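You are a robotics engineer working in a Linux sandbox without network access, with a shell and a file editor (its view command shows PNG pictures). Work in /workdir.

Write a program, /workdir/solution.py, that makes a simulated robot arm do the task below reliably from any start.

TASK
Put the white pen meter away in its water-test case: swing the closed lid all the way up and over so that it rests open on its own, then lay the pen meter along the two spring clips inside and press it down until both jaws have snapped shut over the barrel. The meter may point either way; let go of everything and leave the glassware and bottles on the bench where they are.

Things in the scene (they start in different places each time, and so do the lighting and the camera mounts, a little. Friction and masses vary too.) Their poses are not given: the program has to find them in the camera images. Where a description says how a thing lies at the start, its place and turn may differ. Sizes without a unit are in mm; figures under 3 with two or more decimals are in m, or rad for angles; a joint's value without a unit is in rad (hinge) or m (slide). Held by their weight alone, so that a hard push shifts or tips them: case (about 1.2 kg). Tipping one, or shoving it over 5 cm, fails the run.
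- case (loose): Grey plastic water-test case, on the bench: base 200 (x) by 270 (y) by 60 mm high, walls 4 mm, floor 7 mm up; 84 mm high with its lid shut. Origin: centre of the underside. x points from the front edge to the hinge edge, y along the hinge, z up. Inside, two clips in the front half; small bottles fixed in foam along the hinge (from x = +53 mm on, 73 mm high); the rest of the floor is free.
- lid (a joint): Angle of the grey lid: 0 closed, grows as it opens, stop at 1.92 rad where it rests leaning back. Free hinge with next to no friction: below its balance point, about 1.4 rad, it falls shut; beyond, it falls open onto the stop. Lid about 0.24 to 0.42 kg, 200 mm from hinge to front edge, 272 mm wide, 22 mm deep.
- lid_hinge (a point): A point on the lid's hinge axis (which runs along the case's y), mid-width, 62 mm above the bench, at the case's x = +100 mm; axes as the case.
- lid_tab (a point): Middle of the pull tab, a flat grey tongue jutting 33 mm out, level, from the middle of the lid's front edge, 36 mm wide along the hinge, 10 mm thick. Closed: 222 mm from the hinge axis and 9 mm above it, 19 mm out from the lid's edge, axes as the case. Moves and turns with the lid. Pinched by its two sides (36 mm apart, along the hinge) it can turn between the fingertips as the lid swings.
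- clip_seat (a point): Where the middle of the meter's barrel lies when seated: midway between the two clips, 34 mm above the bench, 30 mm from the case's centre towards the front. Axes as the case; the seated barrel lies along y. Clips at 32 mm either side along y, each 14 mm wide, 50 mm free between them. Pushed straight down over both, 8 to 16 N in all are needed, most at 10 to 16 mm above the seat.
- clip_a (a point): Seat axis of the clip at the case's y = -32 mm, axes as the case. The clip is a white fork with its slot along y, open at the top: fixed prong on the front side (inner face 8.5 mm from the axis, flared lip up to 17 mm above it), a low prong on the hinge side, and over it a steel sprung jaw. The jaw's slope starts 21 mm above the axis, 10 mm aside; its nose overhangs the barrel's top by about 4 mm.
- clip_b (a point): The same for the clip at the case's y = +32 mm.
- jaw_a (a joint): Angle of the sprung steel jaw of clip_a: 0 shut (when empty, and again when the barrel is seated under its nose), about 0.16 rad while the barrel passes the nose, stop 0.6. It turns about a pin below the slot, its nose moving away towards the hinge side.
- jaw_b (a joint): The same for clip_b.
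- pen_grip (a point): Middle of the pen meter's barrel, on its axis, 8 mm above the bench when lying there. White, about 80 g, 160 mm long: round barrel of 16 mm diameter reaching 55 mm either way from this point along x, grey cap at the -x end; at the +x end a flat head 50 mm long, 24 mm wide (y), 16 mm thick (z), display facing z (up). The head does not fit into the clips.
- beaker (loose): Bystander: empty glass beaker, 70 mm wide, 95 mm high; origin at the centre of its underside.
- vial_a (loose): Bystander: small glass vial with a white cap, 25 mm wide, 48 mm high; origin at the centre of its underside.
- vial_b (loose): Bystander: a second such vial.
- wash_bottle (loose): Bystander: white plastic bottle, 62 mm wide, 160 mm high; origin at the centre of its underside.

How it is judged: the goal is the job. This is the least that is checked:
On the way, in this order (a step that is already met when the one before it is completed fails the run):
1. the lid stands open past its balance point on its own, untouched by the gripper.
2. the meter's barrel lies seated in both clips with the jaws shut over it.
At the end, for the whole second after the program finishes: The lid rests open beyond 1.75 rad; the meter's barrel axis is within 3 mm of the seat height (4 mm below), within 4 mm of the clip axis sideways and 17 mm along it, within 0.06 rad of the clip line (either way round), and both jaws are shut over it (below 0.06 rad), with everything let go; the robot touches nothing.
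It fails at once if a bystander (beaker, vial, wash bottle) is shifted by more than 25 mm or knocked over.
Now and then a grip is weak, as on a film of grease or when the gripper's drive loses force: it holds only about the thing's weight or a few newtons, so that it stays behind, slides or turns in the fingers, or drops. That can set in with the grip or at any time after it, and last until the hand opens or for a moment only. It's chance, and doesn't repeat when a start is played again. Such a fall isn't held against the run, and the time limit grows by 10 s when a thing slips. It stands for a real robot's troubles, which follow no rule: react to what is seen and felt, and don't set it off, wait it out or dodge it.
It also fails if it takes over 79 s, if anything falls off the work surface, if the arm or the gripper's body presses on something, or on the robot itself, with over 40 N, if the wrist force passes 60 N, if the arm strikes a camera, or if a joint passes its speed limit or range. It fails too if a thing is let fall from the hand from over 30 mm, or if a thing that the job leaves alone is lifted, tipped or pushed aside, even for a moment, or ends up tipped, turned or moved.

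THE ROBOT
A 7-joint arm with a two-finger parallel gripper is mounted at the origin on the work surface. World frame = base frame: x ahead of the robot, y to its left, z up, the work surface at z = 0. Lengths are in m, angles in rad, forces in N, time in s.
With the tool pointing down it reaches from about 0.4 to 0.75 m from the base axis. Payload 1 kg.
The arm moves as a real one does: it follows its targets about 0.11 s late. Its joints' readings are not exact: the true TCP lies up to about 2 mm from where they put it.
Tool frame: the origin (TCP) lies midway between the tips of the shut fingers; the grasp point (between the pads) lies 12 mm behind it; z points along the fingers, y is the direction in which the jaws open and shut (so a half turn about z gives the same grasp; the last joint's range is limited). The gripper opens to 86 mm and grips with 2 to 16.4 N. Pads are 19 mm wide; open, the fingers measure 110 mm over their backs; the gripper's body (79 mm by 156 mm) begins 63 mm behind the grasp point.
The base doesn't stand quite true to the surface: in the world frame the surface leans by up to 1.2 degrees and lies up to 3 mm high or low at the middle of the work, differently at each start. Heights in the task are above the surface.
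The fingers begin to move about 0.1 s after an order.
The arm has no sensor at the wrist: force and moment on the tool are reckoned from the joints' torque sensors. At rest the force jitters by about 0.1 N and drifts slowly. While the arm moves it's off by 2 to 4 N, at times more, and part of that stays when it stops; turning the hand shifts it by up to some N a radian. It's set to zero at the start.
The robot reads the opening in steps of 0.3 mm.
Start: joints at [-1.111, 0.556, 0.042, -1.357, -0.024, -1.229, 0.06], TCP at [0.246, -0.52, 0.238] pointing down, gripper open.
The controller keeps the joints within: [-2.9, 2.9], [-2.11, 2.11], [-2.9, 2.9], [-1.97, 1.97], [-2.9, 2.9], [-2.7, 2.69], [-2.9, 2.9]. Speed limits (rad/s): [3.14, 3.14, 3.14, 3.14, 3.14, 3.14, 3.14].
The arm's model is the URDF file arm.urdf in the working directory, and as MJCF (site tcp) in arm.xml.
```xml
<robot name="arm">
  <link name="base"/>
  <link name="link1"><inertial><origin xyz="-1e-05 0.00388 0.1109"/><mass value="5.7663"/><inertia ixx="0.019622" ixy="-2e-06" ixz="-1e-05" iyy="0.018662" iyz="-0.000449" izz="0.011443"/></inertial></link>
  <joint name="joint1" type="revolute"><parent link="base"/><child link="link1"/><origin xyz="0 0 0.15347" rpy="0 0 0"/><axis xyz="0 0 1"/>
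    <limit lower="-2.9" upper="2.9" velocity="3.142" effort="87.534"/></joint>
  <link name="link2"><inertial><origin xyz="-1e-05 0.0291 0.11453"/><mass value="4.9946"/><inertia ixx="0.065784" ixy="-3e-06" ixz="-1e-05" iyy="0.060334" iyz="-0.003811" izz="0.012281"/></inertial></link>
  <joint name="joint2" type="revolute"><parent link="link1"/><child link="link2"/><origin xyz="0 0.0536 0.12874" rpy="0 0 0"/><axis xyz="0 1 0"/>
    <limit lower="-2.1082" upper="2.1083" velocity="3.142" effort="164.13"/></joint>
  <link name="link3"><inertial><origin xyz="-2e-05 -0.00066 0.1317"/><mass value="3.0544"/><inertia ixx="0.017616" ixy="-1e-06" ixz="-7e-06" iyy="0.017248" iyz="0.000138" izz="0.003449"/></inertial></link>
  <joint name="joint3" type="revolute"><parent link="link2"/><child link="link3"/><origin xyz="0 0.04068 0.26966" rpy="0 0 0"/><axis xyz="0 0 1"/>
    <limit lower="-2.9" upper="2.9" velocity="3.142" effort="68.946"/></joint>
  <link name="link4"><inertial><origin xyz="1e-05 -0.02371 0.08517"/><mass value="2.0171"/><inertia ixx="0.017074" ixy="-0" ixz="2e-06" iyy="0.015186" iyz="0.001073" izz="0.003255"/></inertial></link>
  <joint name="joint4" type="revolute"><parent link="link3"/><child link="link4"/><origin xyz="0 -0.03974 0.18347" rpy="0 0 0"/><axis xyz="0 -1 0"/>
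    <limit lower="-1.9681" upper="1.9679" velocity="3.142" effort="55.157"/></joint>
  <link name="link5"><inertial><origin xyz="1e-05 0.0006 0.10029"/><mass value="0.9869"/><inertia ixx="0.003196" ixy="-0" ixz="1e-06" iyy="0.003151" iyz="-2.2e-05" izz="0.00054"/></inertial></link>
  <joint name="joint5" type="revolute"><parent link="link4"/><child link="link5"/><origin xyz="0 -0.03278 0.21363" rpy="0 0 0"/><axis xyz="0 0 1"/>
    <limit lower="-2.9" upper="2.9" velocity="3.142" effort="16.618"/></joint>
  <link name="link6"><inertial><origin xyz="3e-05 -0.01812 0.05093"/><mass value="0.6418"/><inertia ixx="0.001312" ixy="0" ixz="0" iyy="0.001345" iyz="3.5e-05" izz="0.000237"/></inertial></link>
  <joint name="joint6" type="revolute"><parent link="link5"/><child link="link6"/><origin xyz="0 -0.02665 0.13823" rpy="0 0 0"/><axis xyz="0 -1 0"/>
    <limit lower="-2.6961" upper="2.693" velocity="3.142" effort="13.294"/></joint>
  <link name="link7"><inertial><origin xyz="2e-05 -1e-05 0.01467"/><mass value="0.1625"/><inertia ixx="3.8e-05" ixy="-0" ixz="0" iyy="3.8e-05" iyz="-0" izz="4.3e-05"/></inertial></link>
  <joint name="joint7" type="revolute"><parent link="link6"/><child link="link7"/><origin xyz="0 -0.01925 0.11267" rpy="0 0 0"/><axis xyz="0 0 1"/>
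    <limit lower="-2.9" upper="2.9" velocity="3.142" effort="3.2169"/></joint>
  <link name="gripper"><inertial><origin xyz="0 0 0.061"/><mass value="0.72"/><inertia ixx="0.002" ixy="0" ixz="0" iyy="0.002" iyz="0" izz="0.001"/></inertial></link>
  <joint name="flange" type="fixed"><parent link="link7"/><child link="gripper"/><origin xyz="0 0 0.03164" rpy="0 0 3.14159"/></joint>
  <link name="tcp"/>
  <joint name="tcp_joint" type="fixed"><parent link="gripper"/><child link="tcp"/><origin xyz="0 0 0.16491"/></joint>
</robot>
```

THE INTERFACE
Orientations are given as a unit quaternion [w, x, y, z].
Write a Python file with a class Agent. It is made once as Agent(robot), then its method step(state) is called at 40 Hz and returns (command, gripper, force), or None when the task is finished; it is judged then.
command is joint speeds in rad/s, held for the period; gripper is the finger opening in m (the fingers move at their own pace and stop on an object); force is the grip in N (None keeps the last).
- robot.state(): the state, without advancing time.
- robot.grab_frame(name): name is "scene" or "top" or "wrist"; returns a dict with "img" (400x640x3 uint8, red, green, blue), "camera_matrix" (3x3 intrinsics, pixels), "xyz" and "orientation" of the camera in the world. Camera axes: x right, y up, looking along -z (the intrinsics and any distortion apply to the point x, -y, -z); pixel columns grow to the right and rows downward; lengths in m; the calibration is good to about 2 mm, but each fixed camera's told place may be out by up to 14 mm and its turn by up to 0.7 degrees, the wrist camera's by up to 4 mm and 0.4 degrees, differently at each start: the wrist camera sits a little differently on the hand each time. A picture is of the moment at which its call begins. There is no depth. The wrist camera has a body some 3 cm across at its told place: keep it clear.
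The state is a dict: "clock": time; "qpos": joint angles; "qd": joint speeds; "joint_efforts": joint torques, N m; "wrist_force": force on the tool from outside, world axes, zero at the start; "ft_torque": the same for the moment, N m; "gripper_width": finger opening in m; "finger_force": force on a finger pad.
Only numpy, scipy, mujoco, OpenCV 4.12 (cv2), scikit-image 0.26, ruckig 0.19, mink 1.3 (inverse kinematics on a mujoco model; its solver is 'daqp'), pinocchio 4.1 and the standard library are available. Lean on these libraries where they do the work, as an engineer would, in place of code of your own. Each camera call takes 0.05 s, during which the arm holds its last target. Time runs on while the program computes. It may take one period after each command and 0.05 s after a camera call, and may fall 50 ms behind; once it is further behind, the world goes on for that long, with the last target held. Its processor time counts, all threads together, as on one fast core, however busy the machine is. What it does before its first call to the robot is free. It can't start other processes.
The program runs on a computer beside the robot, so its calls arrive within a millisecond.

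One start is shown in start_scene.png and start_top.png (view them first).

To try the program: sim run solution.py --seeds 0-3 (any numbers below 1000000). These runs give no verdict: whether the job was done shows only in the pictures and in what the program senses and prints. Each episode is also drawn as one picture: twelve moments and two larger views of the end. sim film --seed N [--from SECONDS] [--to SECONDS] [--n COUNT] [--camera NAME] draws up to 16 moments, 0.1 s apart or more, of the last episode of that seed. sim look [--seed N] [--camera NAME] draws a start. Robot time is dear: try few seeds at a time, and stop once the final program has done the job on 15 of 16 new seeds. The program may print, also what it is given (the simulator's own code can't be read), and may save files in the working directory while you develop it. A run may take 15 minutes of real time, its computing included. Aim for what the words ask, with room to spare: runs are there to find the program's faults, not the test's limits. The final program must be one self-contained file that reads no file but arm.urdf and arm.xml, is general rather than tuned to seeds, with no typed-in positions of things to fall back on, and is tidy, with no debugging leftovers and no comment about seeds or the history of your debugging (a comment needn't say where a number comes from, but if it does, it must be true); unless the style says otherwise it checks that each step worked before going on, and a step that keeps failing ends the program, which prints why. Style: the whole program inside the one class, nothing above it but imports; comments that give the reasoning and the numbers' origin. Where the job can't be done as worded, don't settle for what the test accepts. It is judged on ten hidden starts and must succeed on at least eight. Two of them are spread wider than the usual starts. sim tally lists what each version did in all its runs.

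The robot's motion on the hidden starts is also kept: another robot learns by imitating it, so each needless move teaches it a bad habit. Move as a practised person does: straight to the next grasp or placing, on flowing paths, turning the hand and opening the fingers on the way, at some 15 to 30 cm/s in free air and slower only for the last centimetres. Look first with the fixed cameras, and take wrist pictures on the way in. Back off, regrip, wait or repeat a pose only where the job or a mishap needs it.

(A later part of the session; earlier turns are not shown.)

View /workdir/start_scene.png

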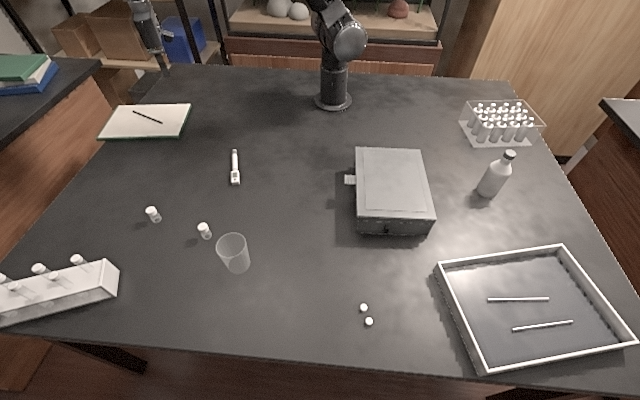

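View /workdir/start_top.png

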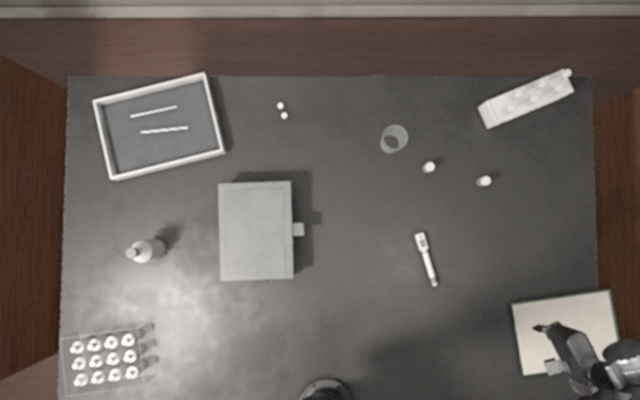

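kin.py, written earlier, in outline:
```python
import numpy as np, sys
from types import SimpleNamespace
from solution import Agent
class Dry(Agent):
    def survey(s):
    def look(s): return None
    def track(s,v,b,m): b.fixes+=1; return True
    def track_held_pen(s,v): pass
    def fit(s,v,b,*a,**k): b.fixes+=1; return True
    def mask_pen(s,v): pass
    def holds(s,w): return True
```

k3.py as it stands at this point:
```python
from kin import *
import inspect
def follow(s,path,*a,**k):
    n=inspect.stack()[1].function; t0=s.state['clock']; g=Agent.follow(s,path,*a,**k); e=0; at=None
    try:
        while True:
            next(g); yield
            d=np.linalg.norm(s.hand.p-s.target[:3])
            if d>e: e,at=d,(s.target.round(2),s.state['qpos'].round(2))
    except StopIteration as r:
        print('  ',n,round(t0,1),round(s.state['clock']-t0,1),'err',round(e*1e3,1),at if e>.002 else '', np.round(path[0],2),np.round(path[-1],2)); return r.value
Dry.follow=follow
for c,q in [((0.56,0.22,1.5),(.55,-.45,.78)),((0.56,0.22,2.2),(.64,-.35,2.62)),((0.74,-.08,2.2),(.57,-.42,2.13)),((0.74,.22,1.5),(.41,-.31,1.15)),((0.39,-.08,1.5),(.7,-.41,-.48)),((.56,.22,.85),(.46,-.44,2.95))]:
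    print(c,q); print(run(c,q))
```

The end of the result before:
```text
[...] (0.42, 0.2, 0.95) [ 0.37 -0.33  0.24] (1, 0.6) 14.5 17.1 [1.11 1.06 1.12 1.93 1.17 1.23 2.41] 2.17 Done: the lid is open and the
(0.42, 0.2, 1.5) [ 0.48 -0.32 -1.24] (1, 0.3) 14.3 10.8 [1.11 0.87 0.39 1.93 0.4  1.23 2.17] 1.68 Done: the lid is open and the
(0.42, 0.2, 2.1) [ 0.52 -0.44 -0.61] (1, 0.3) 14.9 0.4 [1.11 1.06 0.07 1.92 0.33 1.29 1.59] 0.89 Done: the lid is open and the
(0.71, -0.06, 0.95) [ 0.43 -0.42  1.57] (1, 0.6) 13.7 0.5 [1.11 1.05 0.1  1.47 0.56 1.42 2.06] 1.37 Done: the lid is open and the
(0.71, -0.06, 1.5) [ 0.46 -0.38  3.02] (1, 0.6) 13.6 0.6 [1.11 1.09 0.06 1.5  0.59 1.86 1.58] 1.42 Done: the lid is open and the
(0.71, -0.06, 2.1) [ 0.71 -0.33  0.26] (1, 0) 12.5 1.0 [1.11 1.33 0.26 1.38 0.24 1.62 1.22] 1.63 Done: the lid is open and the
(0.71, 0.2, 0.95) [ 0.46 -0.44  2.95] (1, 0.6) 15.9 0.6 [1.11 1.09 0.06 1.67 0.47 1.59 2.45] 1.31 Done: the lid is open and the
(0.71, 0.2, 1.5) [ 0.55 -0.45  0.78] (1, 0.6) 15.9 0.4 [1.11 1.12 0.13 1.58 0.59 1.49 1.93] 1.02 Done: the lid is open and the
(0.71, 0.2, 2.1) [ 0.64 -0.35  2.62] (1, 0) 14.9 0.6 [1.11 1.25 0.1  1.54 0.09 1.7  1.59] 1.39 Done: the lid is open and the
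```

```bash
cd /workdir && cat > k3.py <<'E'
from kin import *
import inspect
from scipy.spatial.transform import Rotation
def follow(s,path,*a,**k):
    n=inspect.stack()[1].function; t0=s.state['clock']; g=Agent.follow(s,path,*a,**k); e=0; at=None; om=0
    try:
        while True:
            next(g); yield
            d=np.linalg.norm(s.hand.p-s.target[:3]); o=Rotation.from_matrix(s.hand.R.T@s.rotation_of(s.target)).magnitude(); om=max(o,om)
            if d>e: e,at=d,(s.target[:3].round(2),s.state['qpos'].round(2))
    except StopIteration as r:
        print('  ',n,round(s.state['clock']-t0,1),'err',round(e*1e3,1),round(om,3),'end',round(d*1e3,1),round(o,3),at if e>.002 else ''); return r.value
Dry.follow=follow
for c,q in [((0.42,-.06,.95),(.54,-.29,-2.23)),((0.42,-.06,1.5),(.38,-.3,-.48)),((0.42,.2,.95),(.37,-.33,.24)),((0.42,.2,1.5),(.38,-.16,-1.24)),((0.45,0,1.2),(.40,-.2,1.24))]:
    print(c,q); print(run(c,q))
E
python k3.py
```

```text
(0.42, -0.06, 0.95) (0.54, -0.29, -2.23)
   open_lid 2.3 err 13.1 0.035 end 0.2 0.002 (array([ 0.33, -0.22,  0.17]), array([-0.35,  0.37, -0.27, -1.92,  0.14, -0.87,  1.38]))
   swing 2.8 err 0.2 0.002 end 0.0 0.0 
   pick_pen 2.6 err 0.3 0.0 end 0.0 0.0 
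   clip_pen 2.2 err 6.4 0.051 end 0.1 0.001 (array([ 0.41, -0.09,  0.12]), array([ 0.03,  0.51, -0.25, -1.92,  0.19, -0.74,  0.39]))
   rise_and_check 0.7 err 0.2 0.001 end 0.1 0.001 
Done: the lid is open and the meter is seated in both clips.
((1, 0.3), 11.8, np.float64(13.1), array([1.11, 0.92, 0.74, 1.93, 0.82, 1.23, 2.14]), np.float64(2.01))
(0.42, -0.06, 1.5) (0.38, -0.3, -0.48)
   open_lid 2.2 err 0.5 0.001 end 0.0 0.0 
   swing 2.8 err 0.0 0.0 end 0.0 0.0 
   pick_pen 2.8 err 0.6 0.002 end 0.0 0.0 
   clip_pen 1.9 err 1.2 0.003 end 0.1 0.001 
   rise_and_check 0.7 err 0.2 0.0 end 0.0 0.0 
Done: the lid is open and the meter is seated in both clips.
((1, 0.3), 11.8, np.float64(1.2), array([1.11, 0.74, 0.31, 1.93, 0.41, 1.27, 1.62]), np.float64(1.44))
(0.42, 0.2, 0.95) (0.37, -0.33, 0.24)
   open_lid 3.1 err 17.1 0.053 end 0.8 0.005 (array([ 0.31, -0.14,  0.21]), array([ 0.17,  0.37, -0.71, -1.93,  0.3 , -0.96,  1.14]))
   swing 2.9 err 0.8 0.006 end 0.0 0.0 
   pick_pen 3.6 err 0.3 0.001 end 0.0 0.0 
   clip_pen 3.1 err 0.6 0.002 end 0.0 0.0 
   rise_and_check 0.7 err 0.2 0.0 end 0.0 0.0 
Done: the lid is open and the meter is seated in both clips.
((1, 0.6), 14.6, np.float64(17.1), array([1.11, 1.06, 1.12, 1.93, 1.17, 1.23, 2.41]), np.float64(2.17))
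(0.42, 0.2, 1.5) (0.38, -0.16, -1.24)
   open_lid 3.0 err 10.8 0.028 end 0.1 0.001 (array([ 0.35, -0.14,  0.21]), array([-0.1 ,  0.29, -0.29, -1.93,  0.1 , -0.94,  1.04]))
   swing 2.8 err 0.1 0.001 end 0.0 0.0 
   pick_pen 3.0 err 0.8 0.003 end 0.1 0.001 
   clip_pen 2.3 err 0.5 0.001 end 0.0 0.0 
   rise_and_check 0.7 err 0.1 0.0 end 0.0 0.0 
Done: the lid is open and the meter is seated in both clips.
((1, 0.3), 13.4, np.float64(10.8), array([1.11, 0.81, 0.42, 1.93, 0.62, 1.23, 2.17]), np.float64(1.68))
(0.45, 0, 1.2) (0.4, -0.2, 1.24)
   open_lid 2.4 err 0.6 0.002 end 0.1 0.001 
   swing 2.8 err 0.1 0.001 end 0.0 0.0 
   pick_pen 2.5 err 0.4 0.002 end 0.0 0.0 
   clip_pen 2.0 err 0.4 0.01 end 0.0 0.0 
   rise_and_check 0.7 err 0.2 0.0 end 0.0 0.0 
Done: the lid is open and the meter is seated in both clips.
((1, 0.3), 12.0, np.float64(0.6), array([1.11, 0.74, 0.34, 1.93, 0.37, 1.23, 2.03]), np.float64(1.56))
```

```bash
cd /workdir && awk 'length>120{print FNR" "length}' solution.py; sim run solution.py --seeds 200-203; ls -t pics | head -4
```

```text
seed 200: ran (17.41 s, 0.26 s of it while the program computed)
  peaks (forces smoothed over 0.04 s; joint_speed as a share of its limit): {'wrist_N': 15.16, 'joint_speed': 0.33}
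  printed:
    Done: the lid is open and the meter is seated in both clips.
seed 201: ran (17.37 s, 0.29 s of it while the program computed)
  peaks (forces smoothed over 0.04 s; joint_speed as a share of its limit): {'wrist_N': 17.44, 'joint_speed': 0.41}
  printed:
    Done: the lid is open and the meter is seated in both clips.
seed 202: ran (17.3 s, 0.3 s of it while the program computed)
  peaks (forces smoothed over 0.04 s; joint_speed as a share of its limit): {'wrist_N': 8.26, 'joint_speed': 0.3}
  printed:
    Done: the lid is open and the meter is seated in both clips.
seed 203: ran (17.0 s, 0.28 s of it while the program computed)
  peaks (forces smoothed over 0.04 s; joint_speed as a share of its limit): {'wrist_N': 9.67, 'joint_speed': 0.47}
  printed:
    Done: the lid is open and the meter is seated in both clips.
seed 200 drawn, picture: /workdir/pics/film_37_200.png
seed 201 drawn, picture: /workdir/pics/film_37_201.png
seed 202 drawn, picture: /workdir/pics/film_37_202.png
seed 203 drawn, picture: /workdir/pics/film_37_203.png
4 run
film_37_203.png
film_37_202.png
film_37_201.png
film_37_200.png
```

View /workdir/pics/film_37_200.png

View /workdir/pics/film_37_202.png

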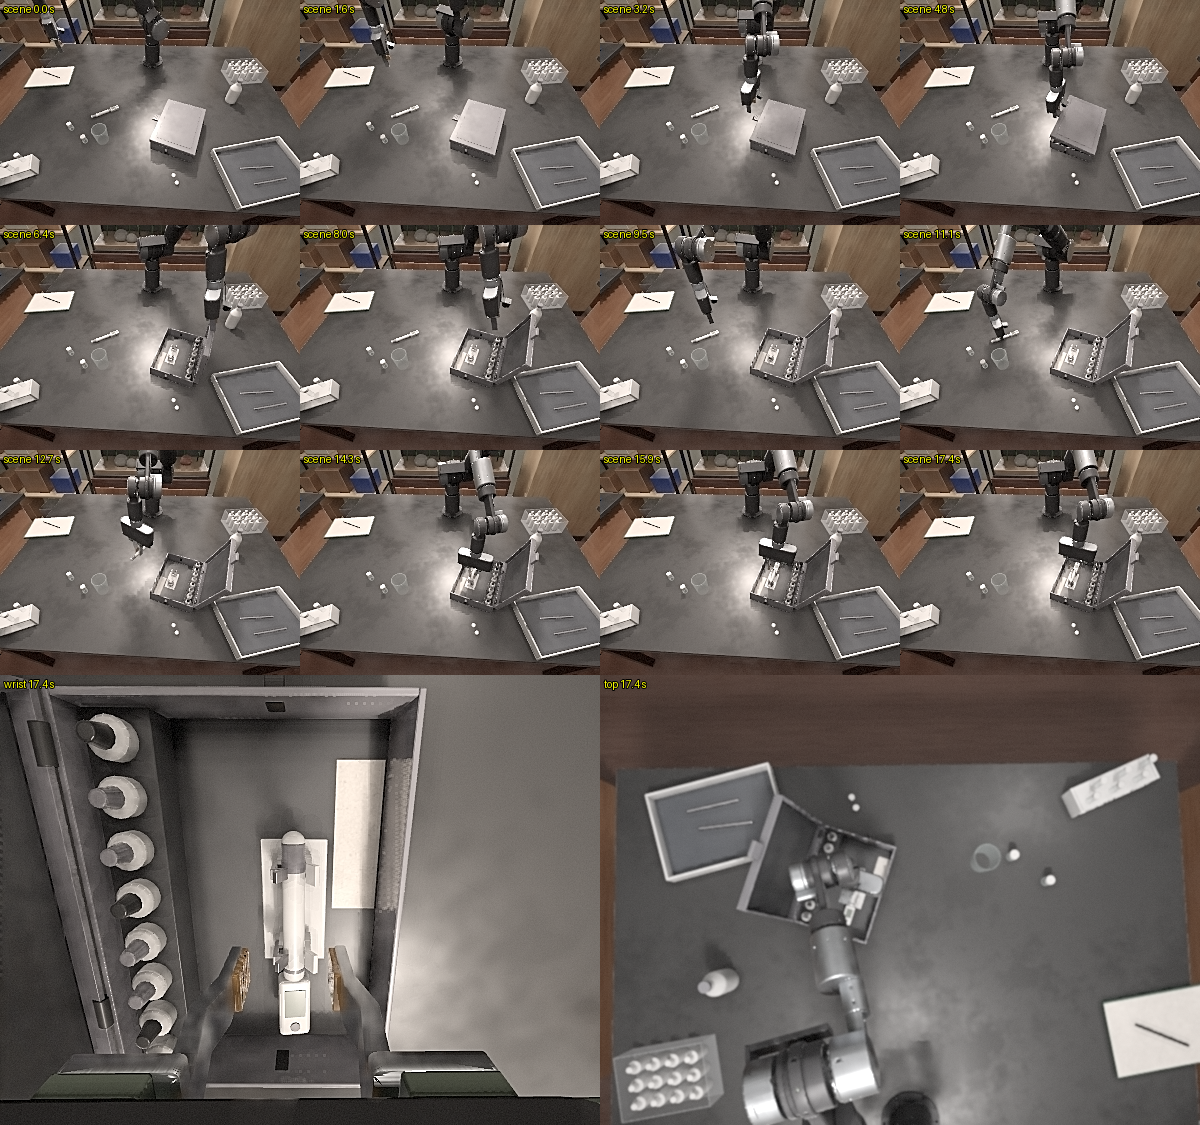

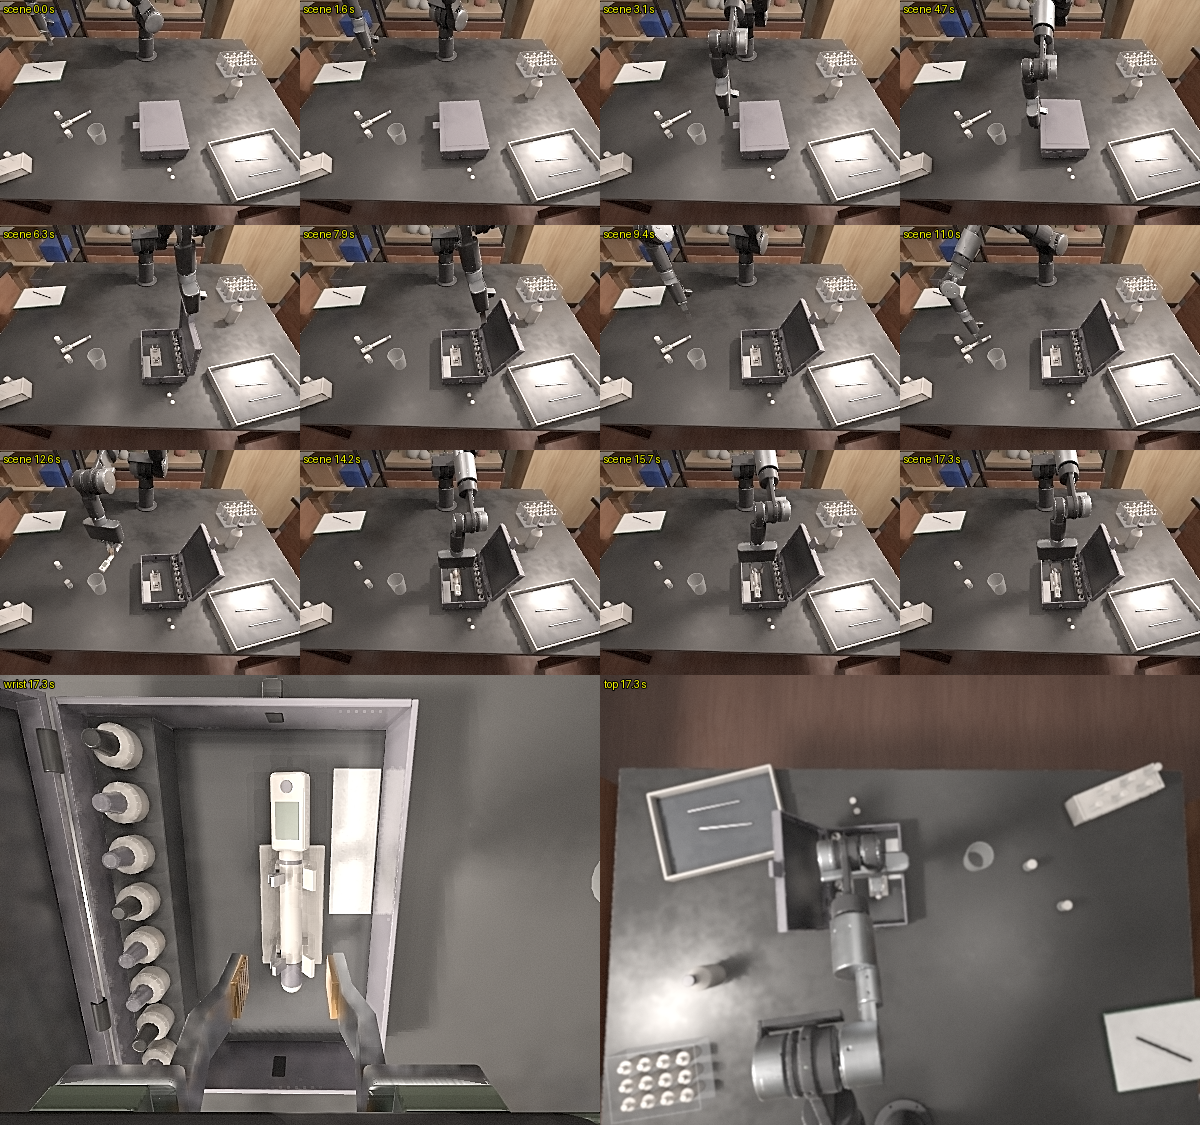

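```bash
cd /workdir && sim run solution.py --seeds 204-207; cat > zz.py <<'E'
import cv2,sys,glob,numpy as np,os
T=[]
for s in sys.argv[1:]:
    f=max(glob.glob(f'pics/film_*_{s}.png'),key=os.path.getmtime); im=cv2.imread(f)
    a=cv2.resize(im[790:1030,230:360],None,fx=3,fy=3,interpolation=cv2.INTER_CUBIC)[60:660]
    b=cv2.resize(im[450:675,900:1200],(390,292))[60:260]
    a=np.vstack([a,b]); cv2.putText(a,s,(5,25),0,.8,(0,255,255),2); T.append(a)
while len(T)%4:T.append(T[0]*0)
cv2.imwrite('m.png',np.vstack([np.hstack(T[i:i+4]) for i in range(0,len(T),4)]))
E
python zz.py 200 201 202 203 204 205 206 207
```

View /workdir/m.png

```text
seed 204: ran (17.62 s, 0.29 s of it while the program computed)
  peaks (forces smoothed over 0.04 s; joint_speed as a share of its limit): {'wrist_N': 9.7, 'joint_speed': 0.39}
  printed:
    Done: the lid is open and the meter is seated in both clips.
seed 205: ran (18.35 s, 0.3 s of it while the program computed)
  peaks (forces smoothed over 0.04 s; joint_speed as a share of its limit): {'wrist_N': 18.41, 'joint_speed': 0.41}
  printed:
    Done: the lid is open and the meter is seated in both clips.
seed 206: ran (16.1 s, 0.33 s of it while the program computed)
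  peaks (forces smoothed over 0.04 s; joint_speed as a share of its limit): {'wrist_N': 15.77, 'joint_speed': 0.41}
  printed:
    Done: the lid is open and the meter is seated in both clips.
seed 207: ran (17.21 s, 0.31 s of it while the program computed)
  peaks (forces smoothed over 0.04 s; joint_speed as a share of its limit): {'wrist_N': 11.9, 'joint_speed': 0.29}
  printed:
    Done: the lid is open and the meter is seated in both clips.
seed 204 drawn, picture: /workdir/pics/film_41_204.png
seed 205 drawn, picture: /workdir/pics/film_41_205.png
seed 206 drawn, picture: /workdir/pics/film_41_206.png
seed 207 drawn, picture: /workdir/pics/film_41_207.png
4 run
```

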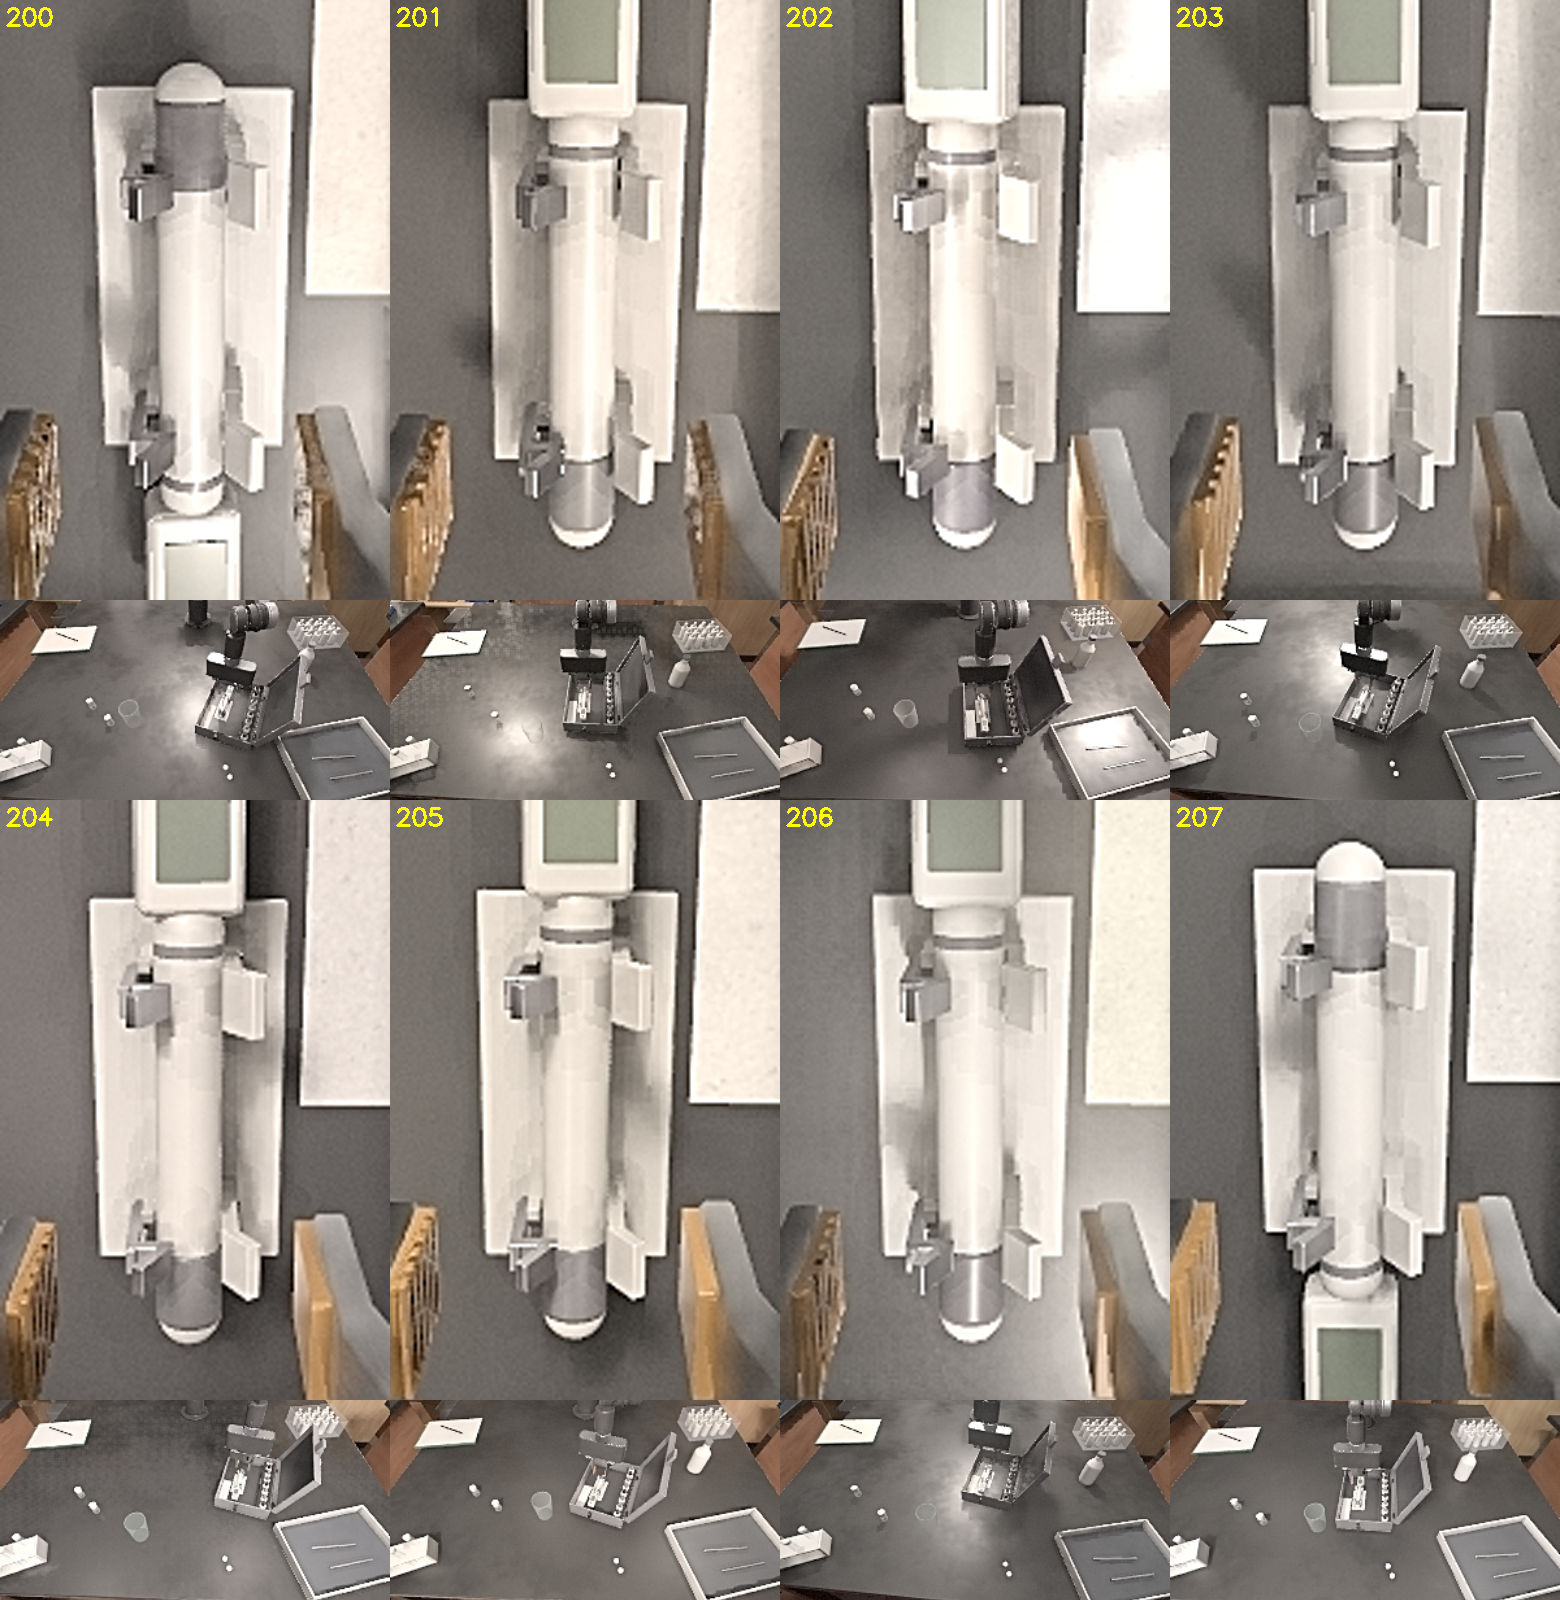

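```bash
cd /workdir && sim run solution.py --seeds 208-211
```

```text
seed 208: ran (16.86 s, 0.33 s of it while the program computed)
  peaks (forces smoothed over 0.04 s; joint_speed as a share of its limit): {'wrist_N': 18.43, 'joint_speed': 0.31}
  printed:
    Done: the lid is open and the meter is seated in both clips.
seed 209: ran (17.14 s, 0.27 s of it while the program computed)
  peaks (forces smoothed over 0.04 s; joint_speed as a share of its limit): {'wrist_N': 19.46, 'joint_speed': 0.39}
  printed:
    Done: the lid is open and the meter is seated in both clips.
seed 210: ran (16.6 s, 0.3 s of it while the program computed)
  peaks (forces smoothed over 0.04 s; joint_speed as a share of its limit): {'wrist_N': 17.16, 'joint_speed': 0.31}
  printed:
    Done: the lid is open and the meter is seated in both clips.
seed 211: ran (16.03 s, 0.31 s of it while the program computed)
  peaks (forces smoothed over 0.04 s; joint_speed as a share of its limit): {'wrist_N': 19.99, 'joint_speed': 0.44}
  printed:
    Done: the lid is open and the meter is seated in both clips.
seed 208 drawn, picture: /workdir/pics/film_45_208.png
seed 209 drawn, picture: /workdir/pics/film_45_209.png
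seed 210 drawn, picture: /workdir/pics/film_45_210.png
seed 211 drawn, picture: /workdir/pics/film_45_211.png
4 run
```

```bash
cd /workdir && sim run solution.py --seeds 212-215; python zz.py 208 209 210 211 212 213 214 215; sim tally | tail -4
```

View /workdir/m.png

```text
seed 212: ran (16.44 s, 0.27 s of it while the program computed)
  peaks (forces smoothed over 0.04 s; joint_speed as a share of its limit): {'wrist_N': 10.49, 'joint_speed': 0.39}
  printed:
    Done: the lid is open and the meter is seated in both clips.
seed 213: ran (20.2 s, 0.72 s of it while the program computed)
  peaks (forces smoothed over 0.04 s; joint_speed as a share of its limit): {'wrist_N': 17.0, 'joint_speed': 0.35}
  printed:
    At 11.4 s the meter slipped in the fingers.
    Done: the lid is open and the meter is seated in both clips.
seed 214: ran (17.27 s, 0.27 s of it while the program computed)
  peaks (forces smoothed over 0.04 s; joint_speed as a share of its limit): {'wrist_N': 17.94, 'joint_speed': 0.42}
  printed:
    Done: the lid is open and the meter is seated in both clips.
seed 215: ran (15.99 s, 0.32 s of it while the program computed)
  peaks (forces smoothed over 0.04 s; joint_speed as a share of its limit): {'wrist_N': 20.27, 'joint_speed': 0.26}
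  printed:
    Done: the lid is open and the meter is seated in both clips.
seed 212 drawn, picture: /workdir/pics/film_49_212.png
seed 213 drawn, picture: /workdir/pics/film_49_213.png
seed 214 drawn, picture: /workdir/pics/film_49_214.png
seed 215 drawn, picture: /workdir/pics/film_49_215.png
4 run
version 15, dev.py: 1 runs, on seeds 105; peak wrist force 16 N, highest fall 72 mm, largest shift of a thing to be left alone 0 mm
version 16, dev.py: 1 runs, on seeds 105; peak wrist force 17 N, highest fall 67 mm, largest shift of a thing to be left alone 0 mm
version 17, dev.py: 1 runs, on seeds 107; peak wrist force 22 N, highest fall 116 mm, largest shift of a thing to be left alone 0 mm
version 18, solution.py as it stands: 16 runs, on seeds 200-215; peak wrist force 20 N, highest fall 38 mm, largest shift of a thing to be left alone 0 mm
```

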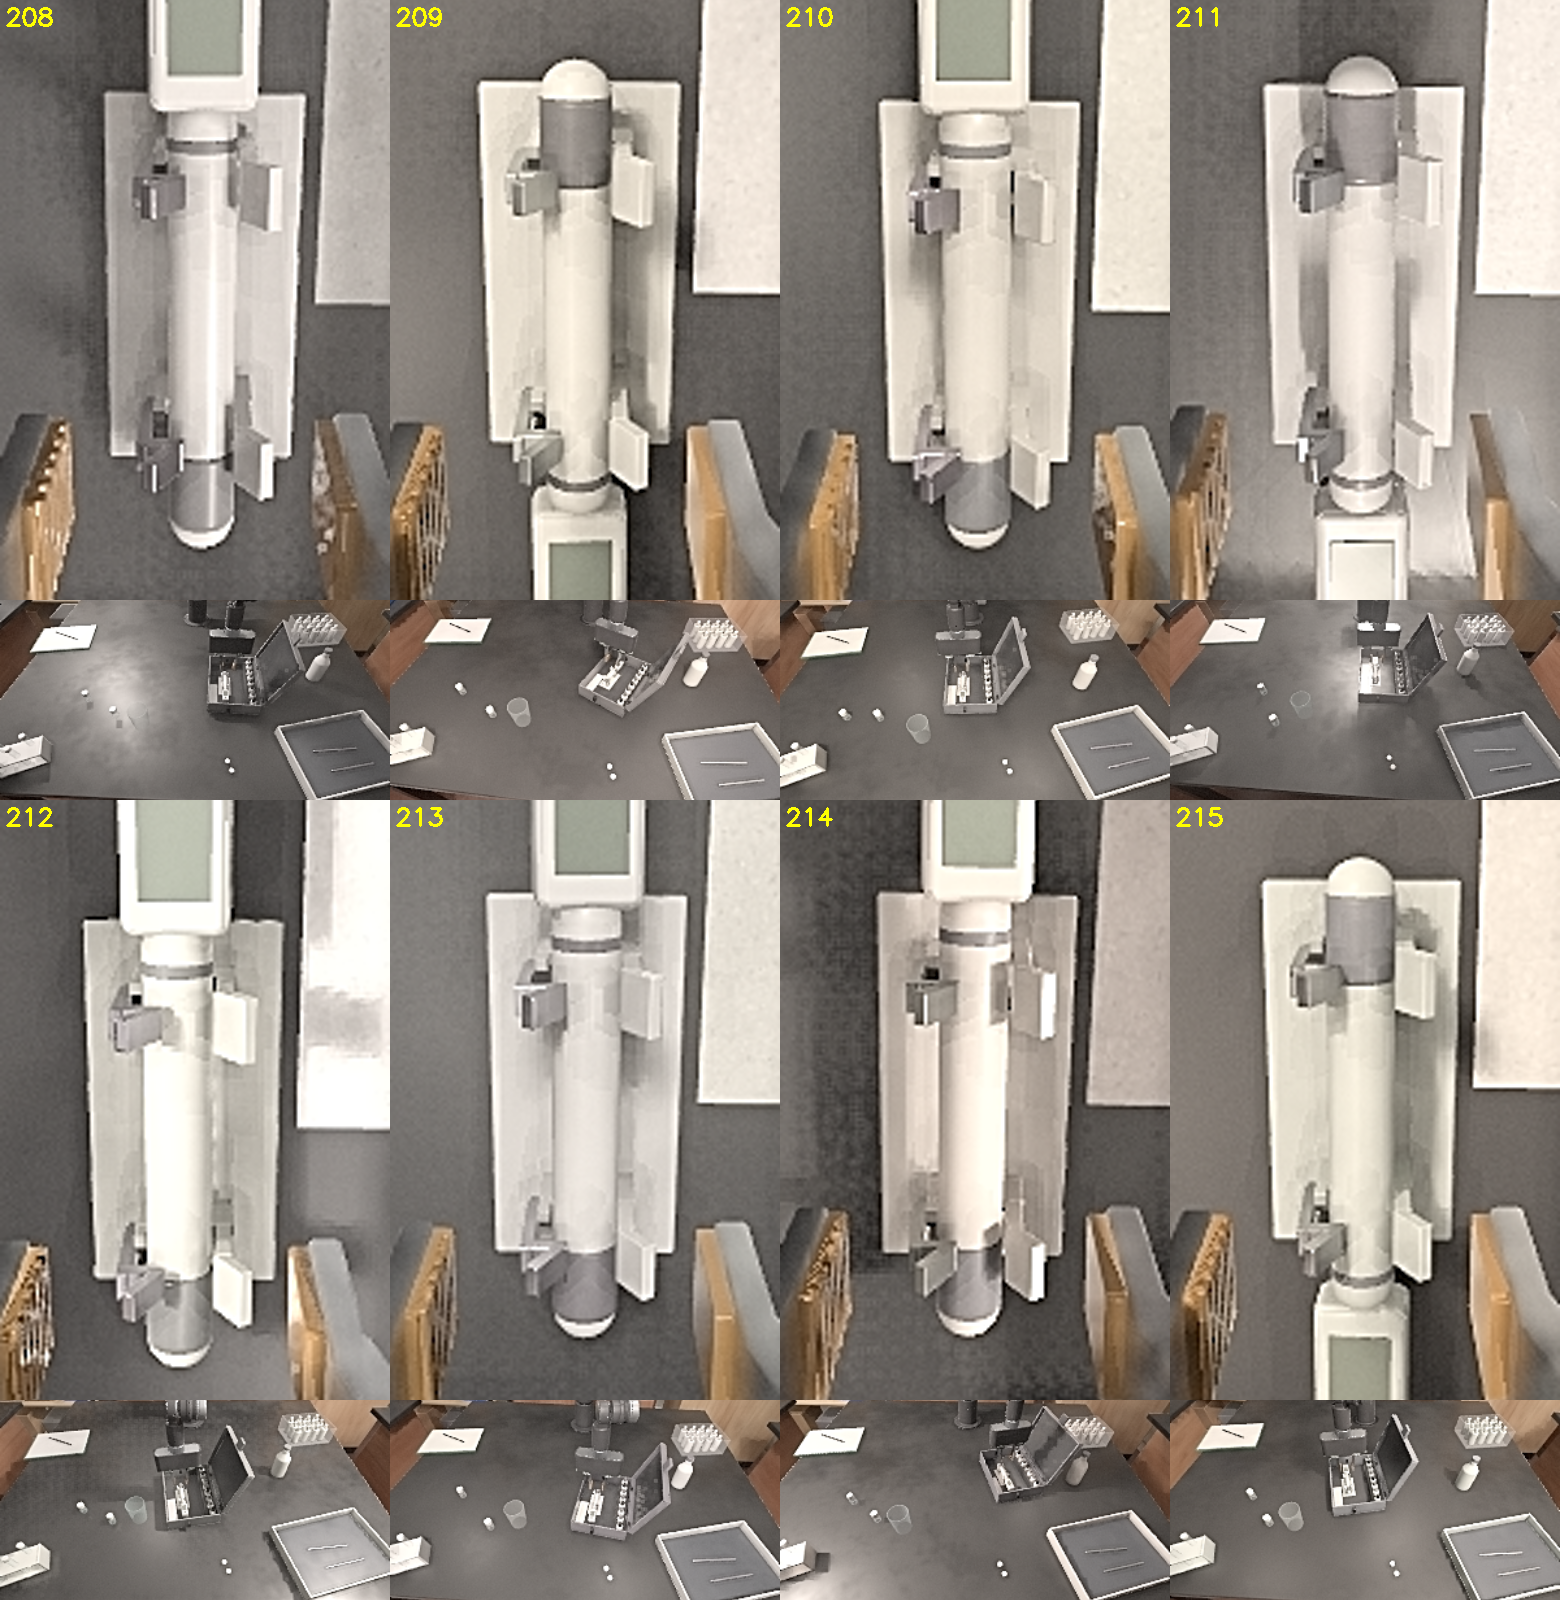

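```bash
cd /workdir && sim film --seed 213 --from 10.5 --to 11.7 --n 12 --camera wrist; cp "$(ls -t pics/* | head -1)" m.png
```

View /workdir/m.png

```text
picture: /workdir/pics/part_1_213.png
```

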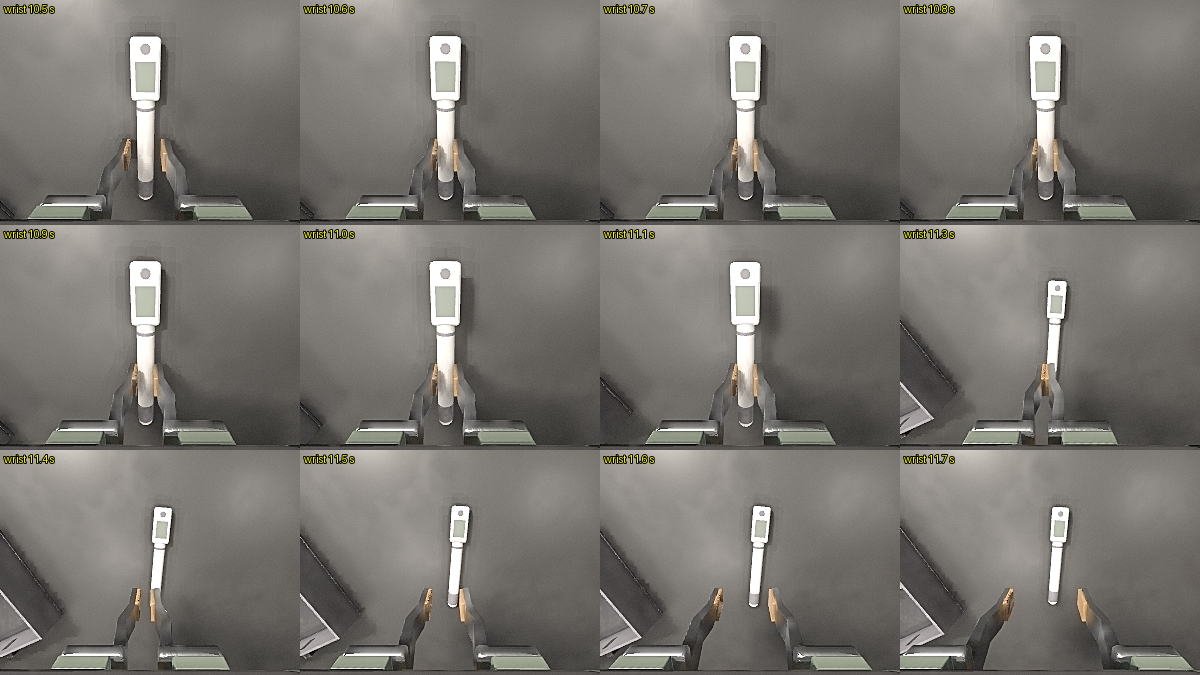

